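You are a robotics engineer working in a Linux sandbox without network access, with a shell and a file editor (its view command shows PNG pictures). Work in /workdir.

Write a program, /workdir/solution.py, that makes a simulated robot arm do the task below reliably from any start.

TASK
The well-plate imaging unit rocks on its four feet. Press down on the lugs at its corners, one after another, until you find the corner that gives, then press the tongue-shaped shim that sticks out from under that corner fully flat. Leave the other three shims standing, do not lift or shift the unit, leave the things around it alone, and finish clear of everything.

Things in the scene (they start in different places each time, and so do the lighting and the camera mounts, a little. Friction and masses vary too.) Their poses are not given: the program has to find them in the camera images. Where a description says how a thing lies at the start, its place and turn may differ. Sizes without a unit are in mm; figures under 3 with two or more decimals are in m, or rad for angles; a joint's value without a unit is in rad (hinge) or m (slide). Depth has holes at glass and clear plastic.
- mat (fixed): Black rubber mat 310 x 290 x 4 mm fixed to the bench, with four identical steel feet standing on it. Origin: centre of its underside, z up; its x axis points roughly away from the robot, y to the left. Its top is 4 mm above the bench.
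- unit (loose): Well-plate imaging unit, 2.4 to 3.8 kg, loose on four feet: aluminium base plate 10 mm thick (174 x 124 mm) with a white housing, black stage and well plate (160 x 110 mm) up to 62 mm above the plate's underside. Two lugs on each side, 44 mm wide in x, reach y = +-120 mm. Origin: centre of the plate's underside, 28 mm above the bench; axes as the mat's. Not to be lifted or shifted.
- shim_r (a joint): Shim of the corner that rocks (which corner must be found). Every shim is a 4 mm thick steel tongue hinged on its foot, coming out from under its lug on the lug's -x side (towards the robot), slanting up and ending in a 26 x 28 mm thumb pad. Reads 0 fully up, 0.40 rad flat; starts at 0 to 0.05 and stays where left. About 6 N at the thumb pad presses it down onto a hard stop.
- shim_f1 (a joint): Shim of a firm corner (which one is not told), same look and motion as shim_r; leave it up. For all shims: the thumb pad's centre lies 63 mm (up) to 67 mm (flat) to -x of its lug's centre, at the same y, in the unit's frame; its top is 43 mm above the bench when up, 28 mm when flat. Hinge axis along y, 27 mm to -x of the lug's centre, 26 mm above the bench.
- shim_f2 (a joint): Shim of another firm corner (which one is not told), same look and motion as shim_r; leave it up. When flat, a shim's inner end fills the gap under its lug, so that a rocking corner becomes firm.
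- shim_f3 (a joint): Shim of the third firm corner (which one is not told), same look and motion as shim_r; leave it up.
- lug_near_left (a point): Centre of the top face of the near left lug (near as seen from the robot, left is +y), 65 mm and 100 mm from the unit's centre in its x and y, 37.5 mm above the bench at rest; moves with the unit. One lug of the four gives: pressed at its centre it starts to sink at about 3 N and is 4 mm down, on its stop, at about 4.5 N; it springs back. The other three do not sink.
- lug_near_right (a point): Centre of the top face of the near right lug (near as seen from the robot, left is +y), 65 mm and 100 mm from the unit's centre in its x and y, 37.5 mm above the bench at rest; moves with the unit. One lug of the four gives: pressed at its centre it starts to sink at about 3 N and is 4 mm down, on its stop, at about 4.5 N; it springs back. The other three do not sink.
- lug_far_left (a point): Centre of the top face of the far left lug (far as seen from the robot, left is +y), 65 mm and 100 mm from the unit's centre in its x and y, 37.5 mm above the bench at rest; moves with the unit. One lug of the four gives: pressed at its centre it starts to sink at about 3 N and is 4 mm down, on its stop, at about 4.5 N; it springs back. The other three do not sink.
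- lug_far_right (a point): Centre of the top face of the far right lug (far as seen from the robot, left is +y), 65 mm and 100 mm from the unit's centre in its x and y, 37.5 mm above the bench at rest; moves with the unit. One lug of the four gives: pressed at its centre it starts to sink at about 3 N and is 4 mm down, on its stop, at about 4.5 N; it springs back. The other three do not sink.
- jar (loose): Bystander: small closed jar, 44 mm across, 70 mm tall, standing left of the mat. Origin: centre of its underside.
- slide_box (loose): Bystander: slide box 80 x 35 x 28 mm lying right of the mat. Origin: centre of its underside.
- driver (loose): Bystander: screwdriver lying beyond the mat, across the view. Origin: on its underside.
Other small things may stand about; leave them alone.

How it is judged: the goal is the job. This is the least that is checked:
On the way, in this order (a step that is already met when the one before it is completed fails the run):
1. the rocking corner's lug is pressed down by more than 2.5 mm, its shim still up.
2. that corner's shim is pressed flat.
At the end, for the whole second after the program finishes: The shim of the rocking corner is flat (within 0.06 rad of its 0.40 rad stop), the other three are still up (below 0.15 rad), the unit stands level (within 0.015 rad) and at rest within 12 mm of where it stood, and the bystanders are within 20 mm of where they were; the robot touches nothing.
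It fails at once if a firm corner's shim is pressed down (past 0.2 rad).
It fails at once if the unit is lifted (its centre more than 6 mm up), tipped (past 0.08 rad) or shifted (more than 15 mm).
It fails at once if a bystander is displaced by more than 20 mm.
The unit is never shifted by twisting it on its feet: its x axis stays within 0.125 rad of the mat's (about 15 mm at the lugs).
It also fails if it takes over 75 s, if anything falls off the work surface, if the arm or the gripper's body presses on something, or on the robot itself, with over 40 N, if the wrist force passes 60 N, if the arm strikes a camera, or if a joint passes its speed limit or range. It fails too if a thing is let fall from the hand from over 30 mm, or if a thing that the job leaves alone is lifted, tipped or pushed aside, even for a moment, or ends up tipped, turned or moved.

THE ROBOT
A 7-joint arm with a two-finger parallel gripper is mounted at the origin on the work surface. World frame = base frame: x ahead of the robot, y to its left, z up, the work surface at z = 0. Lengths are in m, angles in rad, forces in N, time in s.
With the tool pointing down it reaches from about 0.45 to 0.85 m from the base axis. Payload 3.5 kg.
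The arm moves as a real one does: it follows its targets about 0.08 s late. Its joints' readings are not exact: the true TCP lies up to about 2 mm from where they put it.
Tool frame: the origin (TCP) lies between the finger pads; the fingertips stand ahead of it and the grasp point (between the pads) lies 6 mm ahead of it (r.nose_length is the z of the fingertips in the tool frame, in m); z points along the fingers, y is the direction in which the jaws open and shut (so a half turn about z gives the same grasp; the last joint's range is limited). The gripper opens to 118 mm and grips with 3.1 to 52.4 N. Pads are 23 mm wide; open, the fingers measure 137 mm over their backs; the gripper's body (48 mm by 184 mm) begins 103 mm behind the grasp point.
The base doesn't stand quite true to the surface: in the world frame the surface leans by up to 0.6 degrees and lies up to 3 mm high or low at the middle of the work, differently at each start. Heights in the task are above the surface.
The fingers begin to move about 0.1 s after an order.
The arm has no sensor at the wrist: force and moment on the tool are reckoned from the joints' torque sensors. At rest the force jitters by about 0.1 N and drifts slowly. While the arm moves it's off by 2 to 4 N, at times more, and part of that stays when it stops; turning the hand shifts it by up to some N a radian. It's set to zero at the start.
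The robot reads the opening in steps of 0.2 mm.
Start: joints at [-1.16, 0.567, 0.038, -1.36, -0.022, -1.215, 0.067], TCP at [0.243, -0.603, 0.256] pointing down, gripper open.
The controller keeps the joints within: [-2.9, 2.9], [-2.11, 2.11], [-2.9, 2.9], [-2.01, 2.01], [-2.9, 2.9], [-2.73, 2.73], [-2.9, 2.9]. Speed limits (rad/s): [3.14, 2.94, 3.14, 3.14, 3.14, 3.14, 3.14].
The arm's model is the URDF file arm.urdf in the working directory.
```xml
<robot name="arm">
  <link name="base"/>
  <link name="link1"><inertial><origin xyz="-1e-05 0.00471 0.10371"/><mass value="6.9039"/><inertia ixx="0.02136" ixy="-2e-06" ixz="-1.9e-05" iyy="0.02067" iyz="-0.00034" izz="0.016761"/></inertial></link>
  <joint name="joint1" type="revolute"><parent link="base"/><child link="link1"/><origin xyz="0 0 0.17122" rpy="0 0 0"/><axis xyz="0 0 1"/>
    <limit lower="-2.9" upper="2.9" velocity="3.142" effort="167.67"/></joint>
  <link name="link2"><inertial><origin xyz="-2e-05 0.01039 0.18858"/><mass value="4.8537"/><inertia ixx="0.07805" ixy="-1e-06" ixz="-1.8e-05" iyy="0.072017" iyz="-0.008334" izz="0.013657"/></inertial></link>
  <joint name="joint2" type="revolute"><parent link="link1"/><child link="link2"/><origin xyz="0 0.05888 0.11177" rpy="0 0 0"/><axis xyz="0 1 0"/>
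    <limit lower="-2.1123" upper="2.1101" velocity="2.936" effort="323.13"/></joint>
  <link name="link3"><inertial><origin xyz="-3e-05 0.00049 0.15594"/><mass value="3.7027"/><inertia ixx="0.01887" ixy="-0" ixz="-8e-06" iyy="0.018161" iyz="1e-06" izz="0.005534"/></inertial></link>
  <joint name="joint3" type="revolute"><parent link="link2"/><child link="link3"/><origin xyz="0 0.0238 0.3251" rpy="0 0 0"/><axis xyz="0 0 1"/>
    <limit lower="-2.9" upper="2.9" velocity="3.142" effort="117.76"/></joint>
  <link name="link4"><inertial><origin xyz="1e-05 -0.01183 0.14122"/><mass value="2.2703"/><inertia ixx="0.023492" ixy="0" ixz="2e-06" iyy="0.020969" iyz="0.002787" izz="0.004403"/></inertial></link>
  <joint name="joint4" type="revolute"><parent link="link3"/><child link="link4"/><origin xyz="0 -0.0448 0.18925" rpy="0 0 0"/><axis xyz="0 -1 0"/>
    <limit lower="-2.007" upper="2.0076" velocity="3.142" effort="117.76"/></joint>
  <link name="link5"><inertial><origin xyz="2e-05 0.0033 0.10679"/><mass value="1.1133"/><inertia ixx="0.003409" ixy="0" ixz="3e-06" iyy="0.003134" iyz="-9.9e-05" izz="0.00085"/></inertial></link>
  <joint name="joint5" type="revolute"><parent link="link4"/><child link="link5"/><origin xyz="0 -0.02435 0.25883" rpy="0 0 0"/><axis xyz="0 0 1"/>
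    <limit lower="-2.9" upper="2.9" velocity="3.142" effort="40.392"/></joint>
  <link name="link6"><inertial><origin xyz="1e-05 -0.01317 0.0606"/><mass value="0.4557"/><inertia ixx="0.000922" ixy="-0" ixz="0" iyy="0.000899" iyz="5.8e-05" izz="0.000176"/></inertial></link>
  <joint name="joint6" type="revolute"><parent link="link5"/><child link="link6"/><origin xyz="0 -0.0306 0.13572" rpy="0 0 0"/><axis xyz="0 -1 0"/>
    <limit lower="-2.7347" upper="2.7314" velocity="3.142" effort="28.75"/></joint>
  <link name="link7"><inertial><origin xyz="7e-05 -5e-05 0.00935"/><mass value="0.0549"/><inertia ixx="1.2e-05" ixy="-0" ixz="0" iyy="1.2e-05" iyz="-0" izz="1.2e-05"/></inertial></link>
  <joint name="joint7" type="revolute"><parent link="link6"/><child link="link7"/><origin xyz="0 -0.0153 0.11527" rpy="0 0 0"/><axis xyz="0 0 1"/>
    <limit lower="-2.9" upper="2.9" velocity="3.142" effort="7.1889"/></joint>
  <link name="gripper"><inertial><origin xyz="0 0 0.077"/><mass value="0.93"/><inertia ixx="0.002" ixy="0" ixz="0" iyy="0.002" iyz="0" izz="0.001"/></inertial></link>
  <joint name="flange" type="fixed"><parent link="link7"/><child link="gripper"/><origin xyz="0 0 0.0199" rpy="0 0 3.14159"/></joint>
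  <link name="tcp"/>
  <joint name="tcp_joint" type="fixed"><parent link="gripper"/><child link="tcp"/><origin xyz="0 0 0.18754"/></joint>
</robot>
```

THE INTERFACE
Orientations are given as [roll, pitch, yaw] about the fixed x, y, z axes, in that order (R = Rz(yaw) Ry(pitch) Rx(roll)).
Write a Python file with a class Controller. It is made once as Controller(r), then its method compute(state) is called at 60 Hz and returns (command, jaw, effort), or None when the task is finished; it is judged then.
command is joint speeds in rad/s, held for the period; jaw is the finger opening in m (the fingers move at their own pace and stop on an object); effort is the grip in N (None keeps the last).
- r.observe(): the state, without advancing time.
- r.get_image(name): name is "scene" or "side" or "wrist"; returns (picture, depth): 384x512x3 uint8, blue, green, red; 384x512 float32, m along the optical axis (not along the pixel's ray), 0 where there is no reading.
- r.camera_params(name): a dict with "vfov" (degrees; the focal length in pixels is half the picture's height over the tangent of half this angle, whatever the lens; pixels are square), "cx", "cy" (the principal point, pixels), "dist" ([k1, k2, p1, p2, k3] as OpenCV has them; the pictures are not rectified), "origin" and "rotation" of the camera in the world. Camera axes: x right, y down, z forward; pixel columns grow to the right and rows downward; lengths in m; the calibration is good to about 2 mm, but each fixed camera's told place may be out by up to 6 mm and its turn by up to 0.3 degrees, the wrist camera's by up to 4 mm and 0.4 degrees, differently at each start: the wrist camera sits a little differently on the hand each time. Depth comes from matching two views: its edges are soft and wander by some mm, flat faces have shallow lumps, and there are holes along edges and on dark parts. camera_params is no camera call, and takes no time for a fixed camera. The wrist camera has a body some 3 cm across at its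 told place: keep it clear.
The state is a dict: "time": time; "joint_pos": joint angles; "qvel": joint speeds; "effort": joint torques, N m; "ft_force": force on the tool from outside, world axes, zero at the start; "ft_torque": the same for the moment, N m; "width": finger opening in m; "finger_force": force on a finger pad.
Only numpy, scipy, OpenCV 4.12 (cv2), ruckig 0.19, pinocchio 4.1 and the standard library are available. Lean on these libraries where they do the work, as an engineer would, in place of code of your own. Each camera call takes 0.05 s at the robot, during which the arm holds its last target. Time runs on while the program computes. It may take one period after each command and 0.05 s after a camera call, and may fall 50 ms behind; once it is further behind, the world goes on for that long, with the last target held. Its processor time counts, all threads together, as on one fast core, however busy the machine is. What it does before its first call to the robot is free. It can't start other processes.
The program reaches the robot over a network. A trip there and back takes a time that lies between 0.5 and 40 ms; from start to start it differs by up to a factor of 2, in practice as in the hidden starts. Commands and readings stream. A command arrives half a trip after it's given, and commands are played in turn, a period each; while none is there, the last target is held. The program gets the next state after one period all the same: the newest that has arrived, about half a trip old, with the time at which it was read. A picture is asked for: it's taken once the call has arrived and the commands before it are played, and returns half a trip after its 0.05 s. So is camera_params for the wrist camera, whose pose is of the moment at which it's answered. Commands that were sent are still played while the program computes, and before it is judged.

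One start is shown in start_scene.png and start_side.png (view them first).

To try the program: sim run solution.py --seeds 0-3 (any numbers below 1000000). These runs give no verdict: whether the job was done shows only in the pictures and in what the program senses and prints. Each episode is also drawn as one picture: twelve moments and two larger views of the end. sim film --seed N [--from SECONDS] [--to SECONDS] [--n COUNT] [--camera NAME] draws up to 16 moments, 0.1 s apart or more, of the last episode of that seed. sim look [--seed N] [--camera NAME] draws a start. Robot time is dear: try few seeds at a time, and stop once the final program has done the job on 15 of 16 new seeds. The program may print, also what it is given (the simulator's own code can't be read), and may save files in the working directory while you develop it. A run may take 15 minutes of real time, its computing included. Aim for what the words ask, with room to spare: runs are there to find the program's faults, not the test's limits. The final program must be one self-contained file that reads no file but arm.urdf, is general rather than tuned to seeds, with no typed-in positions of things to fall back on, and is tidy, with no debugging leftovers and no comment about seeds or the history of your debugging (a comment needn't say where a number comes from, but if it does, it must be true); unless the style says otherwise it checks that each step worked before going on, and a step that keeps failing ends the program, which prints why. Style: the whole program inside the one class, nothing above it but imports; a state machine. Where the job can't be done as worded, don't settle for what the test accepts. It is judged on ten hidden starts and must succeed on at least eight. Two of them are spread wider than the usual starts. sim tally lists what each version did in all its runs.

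View /workdir/start_scene.png

View /workdir/start_side.png

```bash
cd /workdir; ls -la; sim --help; sim run --help; sim look --help; sim film --help; nproc; python3 -V
```

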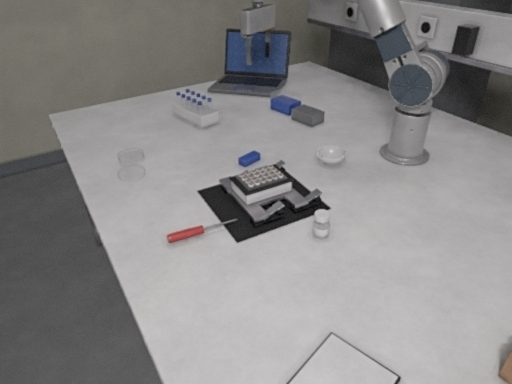

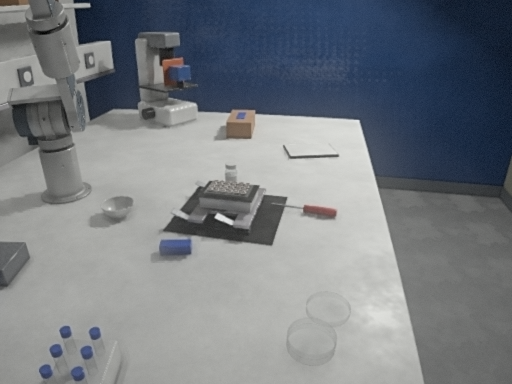

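```text
total 464
drwxr-xr-x  3 agent agent   4096 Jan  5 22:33 .
drwxr-xr-x 23 root  root    4096 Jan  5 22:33 ..
-rw-r--r--  1 agent agent   3471 Jan  1  1970 arm.urdf
drwxr-xr-x  2 agent agent   4096 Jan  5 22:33 pics
-rw-r--r--  1 agent agent 220291 Jan  1  1970 start_scene.png
-rw-r--r--  1 agent agent 234864 Jan  1  1970 start_side.png
usage: sim [-h] {run,look,film,tally} ...

positional arguments:
  {run,look,film,tally}

options:
  -h, --help            show this help message and exit
usage: sim run [-h] [--seeds SEEDS] [--film] program

positional arguments:
  program

options:
  -h, --help     show this help message and exit
  --seeds SEEDS
  --film
usage: sim look [-h] [--seed SEED] [--camera CAMERA]

options:
  -h, --help       show this help message and exit
  --seed SEED
  --camera CAMERA
usage: sim film [-h] [--seed SEED] [--from START] [--to STOP] [--n N]
                [--camera CAMERA]

options:
  -h, --help       show this help message and exit
  --seed SEED
  --from START
  --to STOP
  --n N
  --camera CAMERA
4
Python 3.13.15
```

```bash
cd /workdir; sim look --seed 0 --camera wrist; sim look --seed 1; ls pics; python3 -c "
import cv2
a=cv2.imread('start_scene.png')[140:260,180:350];b=cv2.imread('start_side.png')[150:270,150:320]
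cv2.imwrite('pics/z.png',cv2.resize(cv2.hconcat([a,b]),None,fx=5,fy=5,interpolation=cv2.INTER_CUBIC))"
```

View /workdir/pics/z.png

```text
picture: /workdir/pics/look_1.png
picture: /workdir/pics/look_2.png
look_1.png
look_2.png
```

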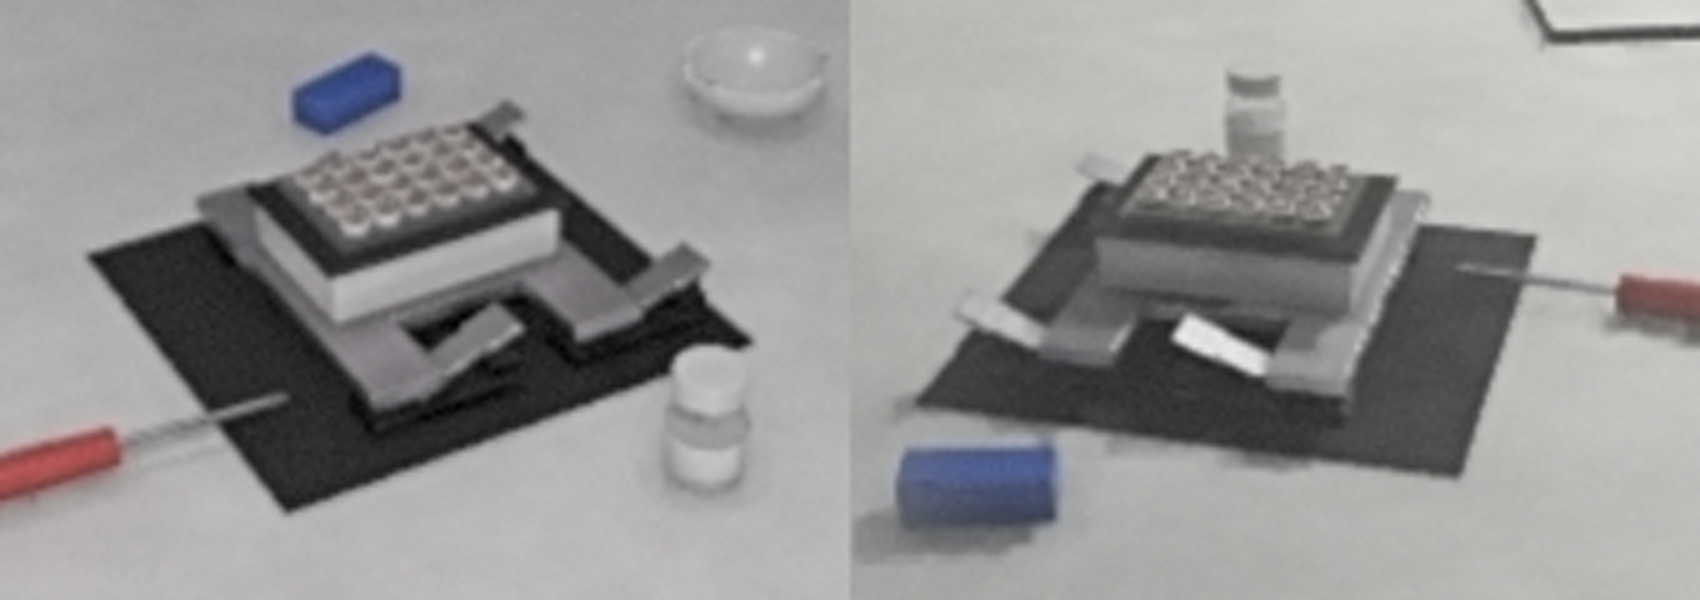

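View /workdir/pics/look_1.png

View /workdir/pics/look_2.png

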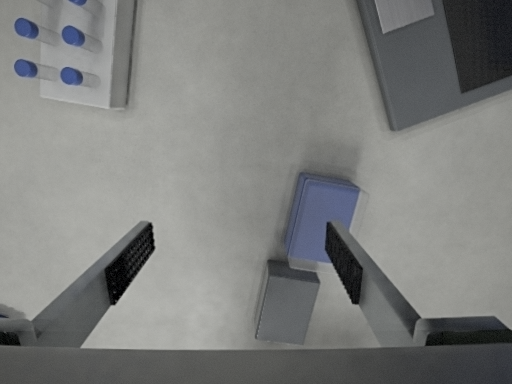

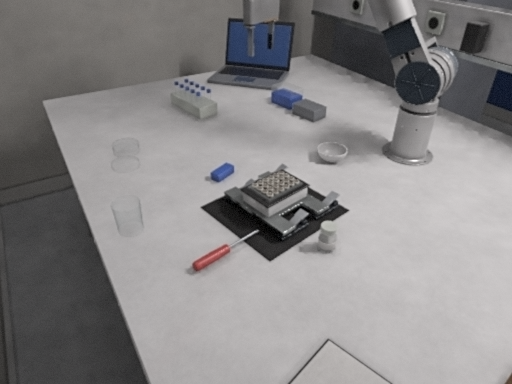

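```bash
cd /workdir; mkdir -p data; cat > grab.py <<'E'
import numpy as np, pickle, time, os
class Controller:
    def __init__(s,r): s.r=r
    def compute(s,st):
        r=s.r
        d={n:(r.get_image(n),r.camera_params(n)) for n in ("scene","side","wrist")}
        d['st']=st
        print(r.nose_length, st, {n:d[n][1] for n in ("scene","side","wrist")}, [a for a in dir(r) if a[0]!='_'])
        pickle.dump(d,open('data/g%d.pkl'%int(abs(d['scene'][1]['origin'][0])*1e6),'wb'))
        return None
E
sim run grab.py --seeds 0-2; ls data
```

```text
seed 0: ran (1.48 s)
  peaks (forces smoothed over 0.04 s; joint_speed as a share of its limit): {'wrist_N': 0.02, 'joint_speed': 0.0}
  printed:
    0.017 {'time': 0.0, 'joint_pos': array([-1.1601998 ,  0.56743689,  0.038612  , -1.36061042, -0.02201293,
           -1.21531087,  0.06700622]), 'qvel': array([-0.00103613, -0.00041871, -0.00078811,  0.00035262,  0.00037119,
            0.00081734,  0.00020619]), 'effort': array([-1.35888753e-01, -3.91336366e+01, -1.68100884e+00,  1.18737474e+01,
           -5.86273203e-01,  1.53969182e-02,  2.22915964e-02]), 'ft_force': array([0., 0., 0.]), 'ft_torque': array([-0.00251195, -0.00162482, -0.00377837]), 'finger_force': 0.0, 'width': 0.11798600000000001} {'scene': {'vfov': 51.06210714875731, 'cx': 253.8296965369399, 'cy': 188.76655407176816, 'dist': array([-7.97036147e-05,  0.00000000e+00,  0.00000000e+00,  0.00000000e+00,
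            0.00000000e+00]), 'origin': array([1.08908772, 0.81703592, 0.72843998]), 'rotation': array([-2.18509303, -0.01137482,  2.63252354])}, 'side': {'vfov': 53.08368240400028, 'cx': 245.7439037903764, 'cy': 190.32977649557944, 'dist': array([-0.13096003,  0.        ,  0.        ,  0.        ,  0.        ]), 'origin': array([ 0.85205276, -1.04157373,  0.54432842]), 'rotation': array([-2.01158079, -0.01041819,  0.22280252])}, 'wrist': {'vfov': 67.5545848055266, 'cx': 255.56344212845528, 'cy': 190.02970471752565, 'dist': array([-0.04063228,  0.        ,  0.        ,  0.        ,  0.        ]), 'origin': array([ 0.26235557, -0.68192622,  0.42240734]), 'rotation': array([ 2.87453638e+00, -6.44316950e-04, -2.75757174e+00])}} ['Unreachable', 'camera_params', 'get_image', 'nose_length', 'observe']
seed 1: ran (1.49 s)
  peaks (forces smoothed over 0.04 s; joint_speed as a share of its limit): {'wrist_N': 0.02, 'joint_speed': 0.0}
  printed:
    0.017 {'time': 0.0, 'joint_pos': array([-1.1602088 ,  0.56744238,  0.03859843, -1.36061356, -0.02201483,
           -1.21529949,  0.06699833]), 'qvel': array([-8.43228979e-04, -6.68491027e-05,  1.18317461e-03,  9.10460791e-04,
            7.44696832e-04,  2.42844543e-04,  4.22090567e-04]), 'effort': array([ 2.71277215e-01, -3.91930787e+01, -1.53807232e+00,  1.53167505e+01,
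           -5.44163062e-01,  1.97404983e-02,  2.18824362e-02]), 'ft_force': array([0., 0., 0.]), 'ft_torque': array([ 0.00372853, -0.00853072,  0.0025239 ]), 'finger_force': 0.0, 'width': 0.11798600000000001} {'scene': {'vfov': 51.06210714875731, 'cx': 253.8296965369399, 'cy': 188.76655407176816, 'dist': array([-7.97036147e-05,  0.00000000e+00,  0.00000000e+00,  0.00000000e+00,
            0.00000000e+00]), 'origin': array([1.09738161, 0.80003555, 0.67825226]), 'rotation': array([-2.16559176, -0.01294151,  2.61549762])}, 'side': {'vfov': 53.08368240400028, 'cx': 245.7439037903764, 'cy': 190.32977649557944, 'dist': array([-0.13096003,  0.        ,  0.        ,  0.        ,  0.        ]), 'origin': array([ 0.85617299, -1.02389149,  0.5602327 ]), 'rotation': array([-2.03069717,  0.0335904 ,  0.20732987])}, 'wrist': {'vfov': 67.5545848055266, 'cx': 255.56344212845528, 'cy': 190.02970471752565, 'dist': array([-0.04063228,  0.        ,  0.        ,  0.        ,  0.        ]), 'origin': array([ 0.26234163, -0.68193152,  0.42240764]), 'rotation': array([ 2.87453594e+00, -6.51059570e-04, -2.75759033e+00])}} ['Unreachable', 'camera_params', 'get_image', 'nose_length', 'observe']
seed 2: ran (1.49 s)
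  peaks (forces smoothed over 0.04 s; joint_speed as a share of its limit): {'wrist_N': 0.1, 'joint_speed': 0.0}
  printed:
    0.017 {'time': 0.0, 'joint_pos': array([-1.160187  ,  0.56743441,  0.03861111, -1.36061087, -0.02201532,
           -1.21529708,  0.06700123]), 'qvel': array([ 0.000714  ,  0.00049872,  0.00078065, -0.00142519,  0.00084165,
            0.00119119,  0.00018029]), 'effort': array([-2.34357980e-01, -5.43649734e+01, -1.73603389e+00,  1.18766538e+01,
           -5.84364243e-01,  1.78918204e-02, -3.88741913e-03]), 'ft_force': array([0., 0., 0.]), 'ft_torque': array([ 0.00093902,  0.00489892, -0.00266814]), 'finger_force': 0.0, 'width': 0.11798600000000001} {'scene': {'vfov': 51.06210714875731, 'cx': 253.8296965369399, 'cy': 188.76655407176816, 'dist': array([-7.97036147e-05,  0.00000000e+00,  0.00000000e+00,  0.00000000e+00,
            0.00000000e+00]), 'origin': array([1.10701562, 0.82230847, 0.71307424]), 'rotation': array([-2.17328456,  0.02009726,  2.61917459])}, 'side': {'vfov': 53.08368240400028, 'cx': 245.7439037903764, 'cy': 190.32977649557944, 'dist': array([-0.13096003,  0.        ,  0.        ,  0.        ,  0.        ]), 'origin': array([ 0.84678293, -1.02428998,  0.57640174]), 'rotation': array([-2.05273176, -0.01628447,  0.21777236])}, 'wrist': {'vfov': 67.5545848055266, 'cx': 255.56344212845528, 'cy': 190.02970471752565, 'dist': array([-0.04063228,  0.        ,  0.        ,  0.        ,  0.        ]), 'origin': array([ 0.26236152, -0.68192309,  0.4224105 ]), 'rotation': array([ 2.87454223e+00, -6.42350475e-04, -2.75756713e+00])}} ['Unreachable', 'camera_params', 'get_image', 'nose_length', 'observe']
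3 run
g1089087.pkl
g1097381.pkl
g1107015.pkl
```

```bash
cd /workdir; cat > an.py <<'E'
import numpy as np, cv2, pickle, glob, pinocchio as pin
from scipy.spatial.transform import Rotation as Ro
np.set_printoptions(precision=4,suppress=True,linewidth=150)
def cloud(dep,p):
    f=192/np.tan(np.radians(p['vfov'])/2);K=np.array([[f,0,p['cx']],[0,f,p['cy']],[0,0,1]])
    u,v=np.meshgrid(np.arange(512.),np.arange(384.))
    n=cv2.undistortPoints(np.stack([u,v],-1).reshape(-1,1,2),K,p['dist']).reshape(384,512,2)
    P=np.concatenate([n,np.ones((384,512,1))],-1)*dep[...,None]
    return P@Ro.from_euler('xyz',p['rotation']).as_matrix().T+p['origin']
def top(P,img,dep,c,half,res,zmax=.1):
    m=dep>0;P=P[m];C=img[m];n=int(2*half/res)
    i=((c[0]+half-P[:,0])/res).astype(int);j=((c[1]+half-P[:,1])/res).astype(int)
    ok=(i>=0)&(i<n)&(j>=0)&(j<n);o=np.argsort(P[ok,2]);i,j,z,C=i[ok][o],j[ok][o],P[ok,2][o],C[ok][o]
    A=np.zeros((n,n,3),np.uint8);B=A.copy();A[i,j]=C
    B[i,j]=cv2.applyColorMap(np.clip((z+.01)/(zmax+.01)*255,0,255).astype(np.uint8),cv2.COLORMAP_TURBO)[:,0]
    return A,B
def hm(P,dep):
    h=cv2.applyColorMap(np.clip((P[...,2]+.01)/.11*255,0,255).astype(np.uint8),cv2.COLORMAP_TURBO);h[dep==0]=0;return h
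if __name__=='__main__':
    rows=[]
    for f in sorted(glob.glob('data/g*.pkl')):
        d=pickle.load(open(f,'rb'));row=[]
        for n in('scene','side','wrist'):
            (img,dep),p=d[n];P=cloud(dep,p);row.append(hm(P,dep))
            if n!='wrist': row.append(cv2.resize(top(P,img,dep,(.62,0),.384,.004)[1],(384,384),interpolation=0))
        rows.append(cv2.hconcat(row))
    cv2.imwrite('pics/z.png',cv2.vconcat(rows))
    m=pin.buildModelFromUrdf('arm.urdf');D=m.createData();pin.framesForwardKinematics(m,D,d['st']['joint_pos'])
    T=D.oMf[m.getFrameId('tcp')];print(T);p=d['wrist'][1]
    print(T.inverse()*pin.SE3(Ro.from_euler('xyz',p['rotation']).as_matrix(),p['origin']))
E
python3 an.py
```

View /workdir/pics/z.png

```text
  R =
    0.374508    -0.927223  -0.00047192
   -0.927223    -0.374509   0.00125093
 -0.00133663 -3.09098e-05    -0.999999
  p =  0.243343 -0.602454  0.254764

  R =
 0.000157863    -0.964905    -0.262598
           1 -2.45294e-05  0.000691291
-0.000673472    -0.262598     0.964905
  p = 0.0805838 0.0121222 -0.167755
```

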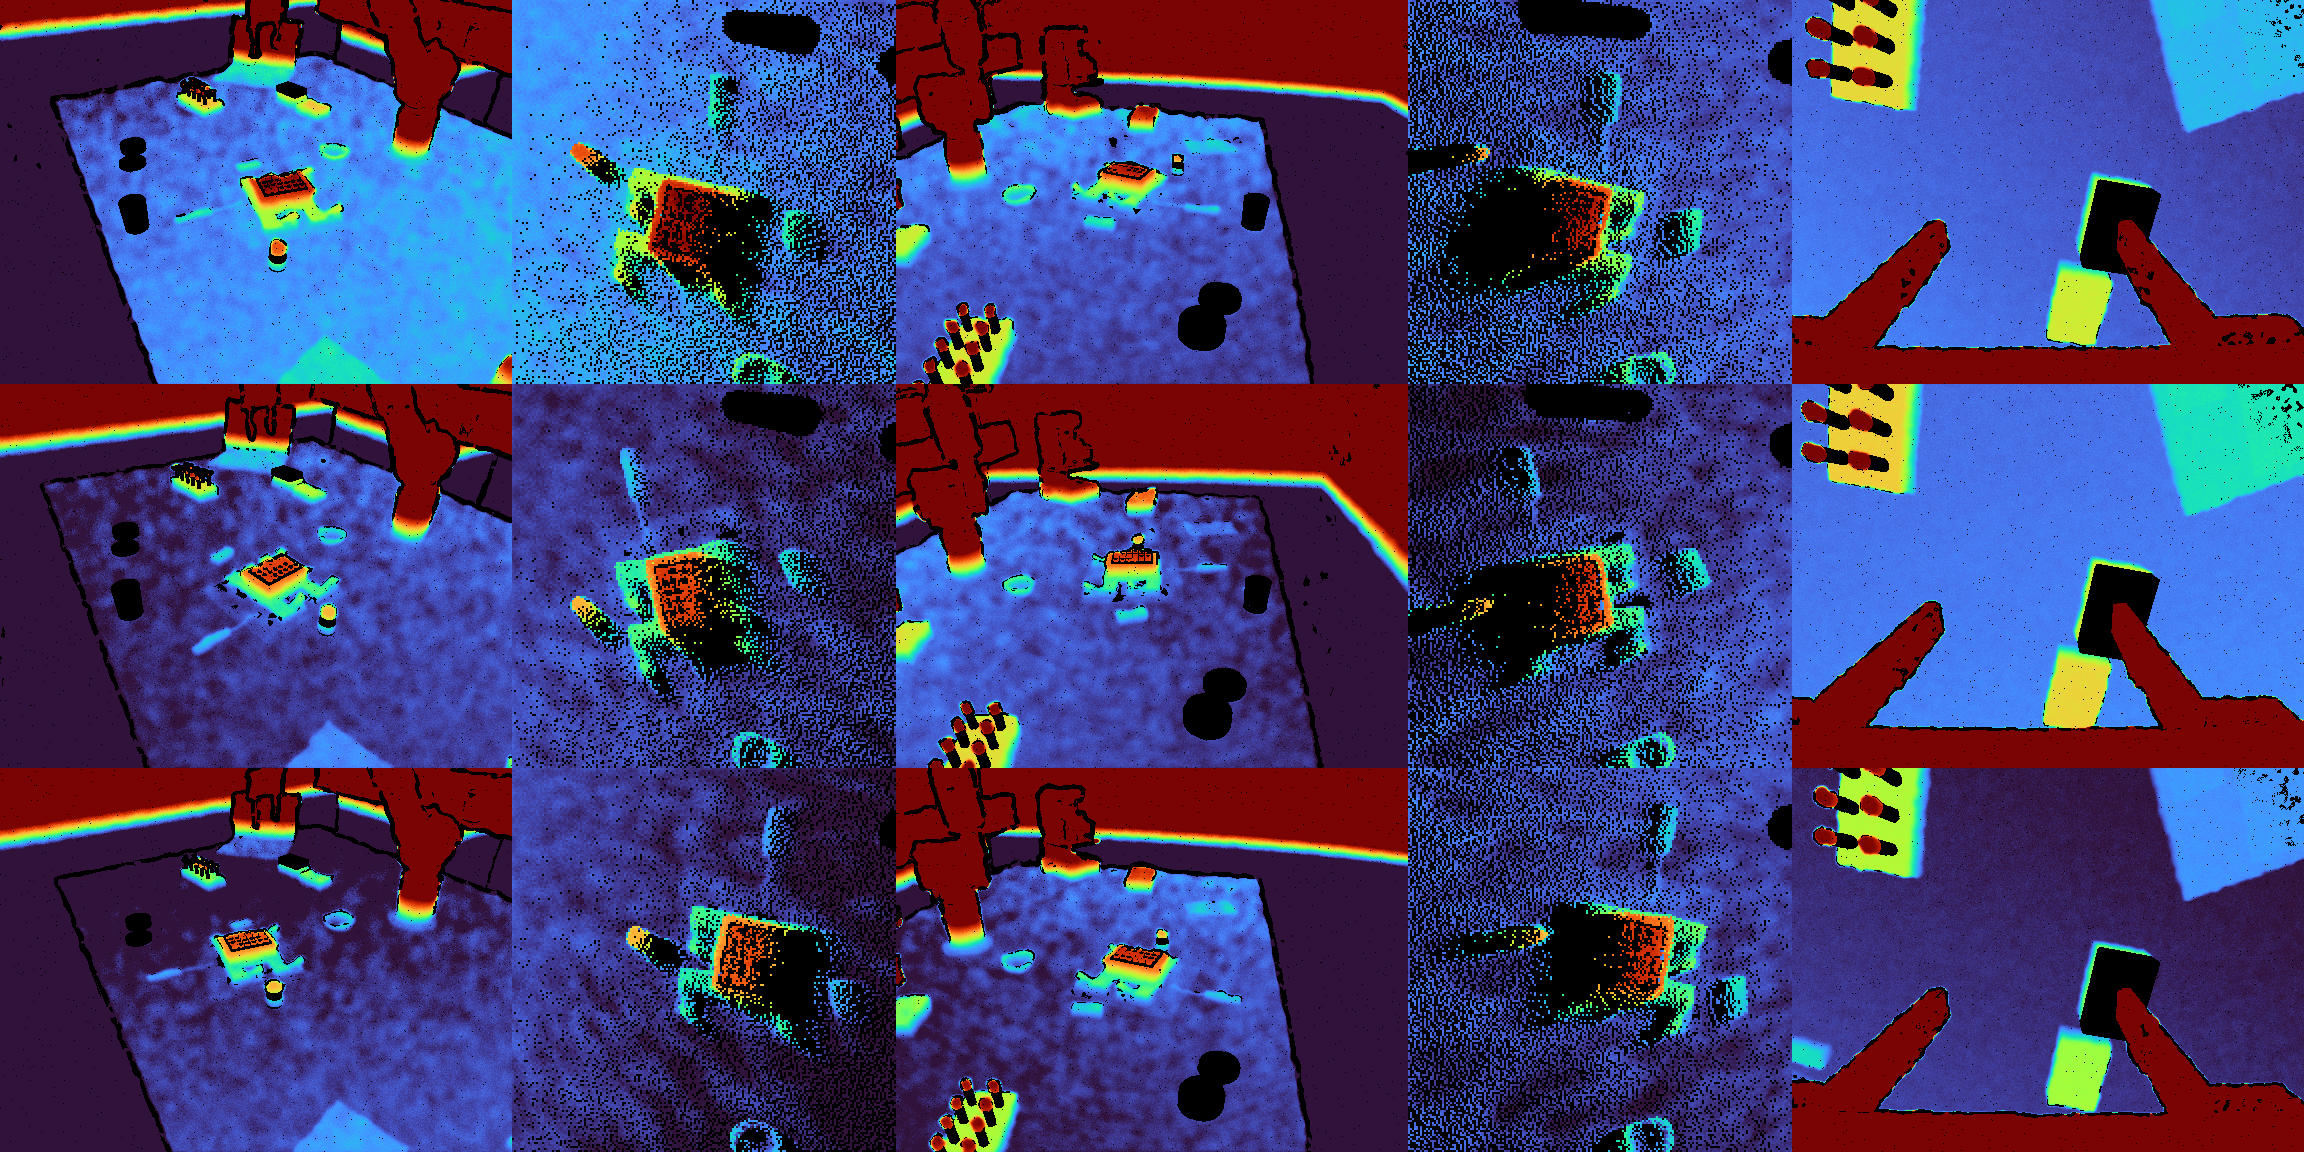

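```bash
cd /workdir; cat > base.py <<'E'
import cv2
import numpy as np
import pinocchio as pin
from ruckig import InputParameter, Ruckig, Trajectory
from scipy.spatial.transform import Rotation


class Controller:
    DT = 1 / 60
    def __init__(self, r):
        self.r = r
        self.model = pin.buildModelFromUrdf("arm.urdf")
        self.data = self.model.createData()
        self.tcp = self.model.getFrameId("tcp")
        self.q=None; self.gen=None; self.log=[]; self.pics=[]; self.tag=''
    def compute(self, state):
        self.now=state
        if self.q is None:
            self.q=np.array(state["joint_pos"]); self.gen=self.run()
        v=next(self.gen,None)
        if v is None:
            import pickle
            pickle.dump((self.log,self.pics,self.pose),open('data/r%d.pkl'%int(abs(self.r.camera_params('scene')['origin'][0])*1e6),'wb'))
            return None
        self.q=self.q+v*self.DT
        self.log.append((self.tag,state['time'],self.tip(self.q)[0],self.tip(state['joint_pos'])[0],state['ft_force'],state['ft_torque'],state['joint_pos'],self.q))
        return v,0.0,40.
    def tip(self,q):
        pin.framesForwardKinematics(self.model,self.data,q)
        T=self.data.oMf[self.tcp]
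        return T.translation+T.rotation[:,2]*self.r.nose_length, T.rotation.copy()
    def ik(self,p,yaw,q):
        R=Rotation.from_euler('xyz',[np.pi,0,yaw]).as_matrix()
        goal=p-R[:,2]*self.r.nose_length
        for i in range(3):
            J=pin.computeFrameJacobian(self.model,self.data,q,self.tcp,pin.LOCAL_WORLD_ALIGNED)
            pin.framesForwardKinematics(self.model,self.data,q)
            T=self.data.oMf[self.tcp]
            e=np.r_[goal-T.translation,pin.log3(R@T.rotation.T)]
            J[:,2]=0
            q=q+J.T@np.linalg.solve(J@J.T+1e-5*np.eye(6),e)
        return q
    def step(self,p,yaw):
        return (self.ik(p,yaw,self.q)-self.q)/self.DT
    def move(self,p,yaw,speed=.35):
        p0,R=self.tip(self.q); y0=np.arctan2(R[1,0],R[0,0])
        L=max(np.linalg.norm(p-p0),.25*abs(yaw-y0),1e-6)
        i=InputParameter(1);i.current_position=[0];i.target_position=[L];i.max_velocity=[speed];i.max_acceleration=[.8];i.max_jerk=[5]
        t=Trajectory(1);Ruckig(1).calculate(i,t)
        for k in range(1,int(t.duration/self.DT)+2):
            s=t.at_time(min(k*self.DT,t.duration))[0][0]/L
            yield self.step(p0+s*(p-p0),y0+s*(yaw-y0))
    def wait(self,t):
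        for _ in range(int(t/self.DT)): yield np.zeros(7)
    def cloud(self,name):
        img,depth=self.r.get_image(name);p=self.r.camera_params(name)
        self.pics.append((self.tag,name,img,depth,p))
        return self.points(depth,p)
    def points(self,depth,p):
        f=depth.shape[0]/2/np.tan(np.radians(p['vfov'])/2);K=np.array([[f,0,p['cx']],[0,f,p['cy']],[0,0,1]])
        v,u=np.nonzero(depth>0)
        n=cv2.undistortPoints(np.c_[u,v].astype(np.float32)[:,None],K,np.asarray(p['dist']))[:,0]
        P=np.c_[n,np.ones(len(n))]*depth[v,u,None]
        return Rotation.from_euler('xyz',p['rotation']).apply(P)+p['origin']
    def plane(self,P):
        c=np.zeros(3);A=np.c_[P[:,:2],np.ones(len(P))]
        for tol in(.025,.012,.006,.005):
            m=abs(P[:,2]-A@c)<tol;c=np.linalg.lstsq(A[m],P[m,2],rcond=None)[0]
        return c
    def level(self,x,y):
        ax,ay=abs(x),abs(y)
        l=((ax<.087)&(ay<.062))|((abs(ax-.065)<.022)&(ay<.12))
        for c in(-.065,.065): l|=(x<c)&(x>c-.076)&(abs(ay-.1)<.014)
        return l.astype(int)+((ax<.08)&(ay<.055))
    def match(self,P,centre,reach,cell,yaws):
        k=round(.18/cell);n=k+round(reach/cell)
        ij=np.round((P[:,:2]-centre)/cell).astype(int)+n
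        ok=((ij>=0)&(ij<=2*n)).all(1);ij=ij[ok];lv=np.digitize(P[ok,2],[.021,.06,.11])
        G=np.full((2*n+1,)*2,-1);np.maximum.at(G,tuple(ij.T),lv)
        maps=[(G==l).astype(np.float32) for l in range(3)]
        x,y=np.mgrid[-k:k+1,-k:k+1]*cell;best=(-1e9,)
        W=np.array([[0,-1,-1],[-1,1,0],[-1,0,1]],np.float32)
        for a in yaws:
            c,s=np.cos(a),np.sin(a);u,v=c*x+s*y,-s*x+c*y;L=self.level(u,v);on=((abs(u)<.155)&(abs(v)<.145))
            S=sum(cv2.matchTemplate(maps[l],W[l][L]*on,cv2.TM_CCORR) for l in range(3))/(L>0).sum()
            i=np.unravel_index(S.argmax(),S.shape)
            if S[i]>best[0]:best=(S[i],centre+(np.array(i)+k-n)*cell,a)
        return best
    def flat(self,P,c,rad):
        P=P[(abs(P[:,:2]-c)<rad).all(1)&(P[:,2]<.13)&(P[:,2]>-.03)];pl=self.plane(P[::5]);P[:,2]-=P[:,:2]@pl[:2]+pl[2];return P,pl
    def world(self,x,y,z):
        c,a,pl=self.pose;xy=c+np.array([[np.cos(a),-np.sin(a)],[np.sin(a),np.cos(a)]])@[x,y]
        return np.r_[xy,z+xy@pl[:2]+pl[2]]
    def run(self):
        c=np.array([.65,0])
        P=np.vstack([self.flat(self.cloud(n),c,.55)[0] for n in('scene','side')])
        s,c,a=self.match(P,c,.35,.005,np.radians(np.arange(-60,61,4)));print(s,c,a)
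        self.pose=c,a,np.zeros(3);self.tag='view'
        yield from self.move(self.world(-.04,0,.19),a)
        yield from self.wait(.4)
        P,pl=self.flat(self.cloud('wrist'),c,.3)
        s,c,a=self.match(P,c,.025,.0015,a+np.radians(np.arange(-6,6.1,.5)));print(s,c,a,pl,self.now['time'])
        self.pose=c,a,pl
        for k,(x,y) in enumerate([(-.065,-.1),(.065,-.1),(.065,.1),(-.065,.1)]):
            self.tag='go%d'%k
            yield from self.move(self.world(x,y,.125),a)
            yield from self.move(self.world(x,y,.048),a)
            yield from self.wait(.4)
            self.cloud('wrist')
            self.tag='press%d'%k
            yield from self.wait(.2)
            f0=self.now['ft_force'][2];p=self.tip(self.q)[0]
            for i in range(360):
                p=p-[0,0,.004*self.DT];yield self.step(p,a)
                if self.now['ft_force'][2]-f0>11:break
            yield from self.wait(.5)
            self.cloud('wrist')
            yield from self.wait(.1)
            yield from self.move(self.world(x,y,.048),a,.015)
            self.tag='up'
            yield from self.move(self.world(x,y,.125),a)
E
cat > t1.py <<'E'
from an import *
from base import Controller
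import time
class R: nose_length=.017
C=Controller(R())
for f in sorted(glob.glob('data/g*.pkl')):
    d=pickle.load(open(f,'rb'));c=np.array([.65,0]);t=time.process_time()
    F=[C.flat(C.points(d[n][0][1],d[n][1]),c,.55) for n in('scene','side')]
    print([x[1] for x in F],C.match(np.vstack([x[0] for x in F]),c,.35,.005,np.radians(np.arange(-60,61,4))),time.process_time()-t)
for p in [(.62,0,.19),(.35,0,.03),(.4,-.2,.03),(.45,.2,.03),(.8,.25,.03),(.85,.2,.125),(.55,.2,.19)]:
    C.q=d['st']['joint_pos'].copy();vm=0
    for v in C.move(np.array(p),0.3): C.q=C.q+v/60;vm=max(vm,abs(v).max())
    print(p,C.q,vm,C.tip(C.q)[0])
E
python3 t1.py
```

```text
[array([-0.0054,  0.0089,  0.0123]), array([-0.0053,  0.0088,  0.0063])] (np.float64(0.5957727066906786), array([0.56 , 0.045]), np.float64(-0.20943951023931956)) 0.413669175
[array([-0.0075,  0.0014,  0.0002]), array([-0.0113, -0.001 ,  0.0046])] (np.float64(0.5713342140026421), array([0.585, 0.045]), np.float64(0.20943951023931956)) 0.367902317
[array([ 0.0026,  0.0118, -0.0093]), array([ 0.0059,  0.0088, -0.0053])] (np.float64(0.5864114484560521), array([ 0.63, -0.08]), np.float64(-0.13962634015954636)) 0.366005873
(0.62, 0, 0.19) [ 0.0275  0.5524  0.0386 -1.5206 -0.0231 -1.0691 -0.2285] 0.6647031651629765 [0.62 0.   0.19]
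(0.35, 0, 0.03) [ 0.062   0.4481  0.0386 -2.3837 -0.0548 -0.3105 -0.1511] 0.9621623647667638 [0.35 0.   0.03]
(0.4, -0.2, 0.03) [-0.4204  0.5411  0.0386 -2.1368 -0.0444 -0.4644 -0.6476] 0.7903026706913963 [ 0.4  -0.2   0.03]
(0.45, 0.2, 0.03) [ 0.4558  0.5895  0.0386 -2.0175 -0.0421 -0.5354  0.224 ] 0.8829896037295865 [0.45 0.2  0.03]
(0.8, 0.25, 0.03) [ 0.3285  1.1247  0.0386 -0.7899 -0.037  -1.2275  0.0576] 1.0186034490901585 [0.8  0.25 0.03]
(0.85, 0.2, 0.125) [ 0.2612  1.1859  0.0386 -0.4079 -0.0358 -1.5481 -0.0235] 1.3154203523624663 [0.85  0.2   0.125]
(0.55, 0.2, 0.19) [ 0.3779  0.4937  0.0386 -1.6236 -0.0214 -1.0246  0.1231] 0.7909362206283188 [0.55 0.2  0.19]
```

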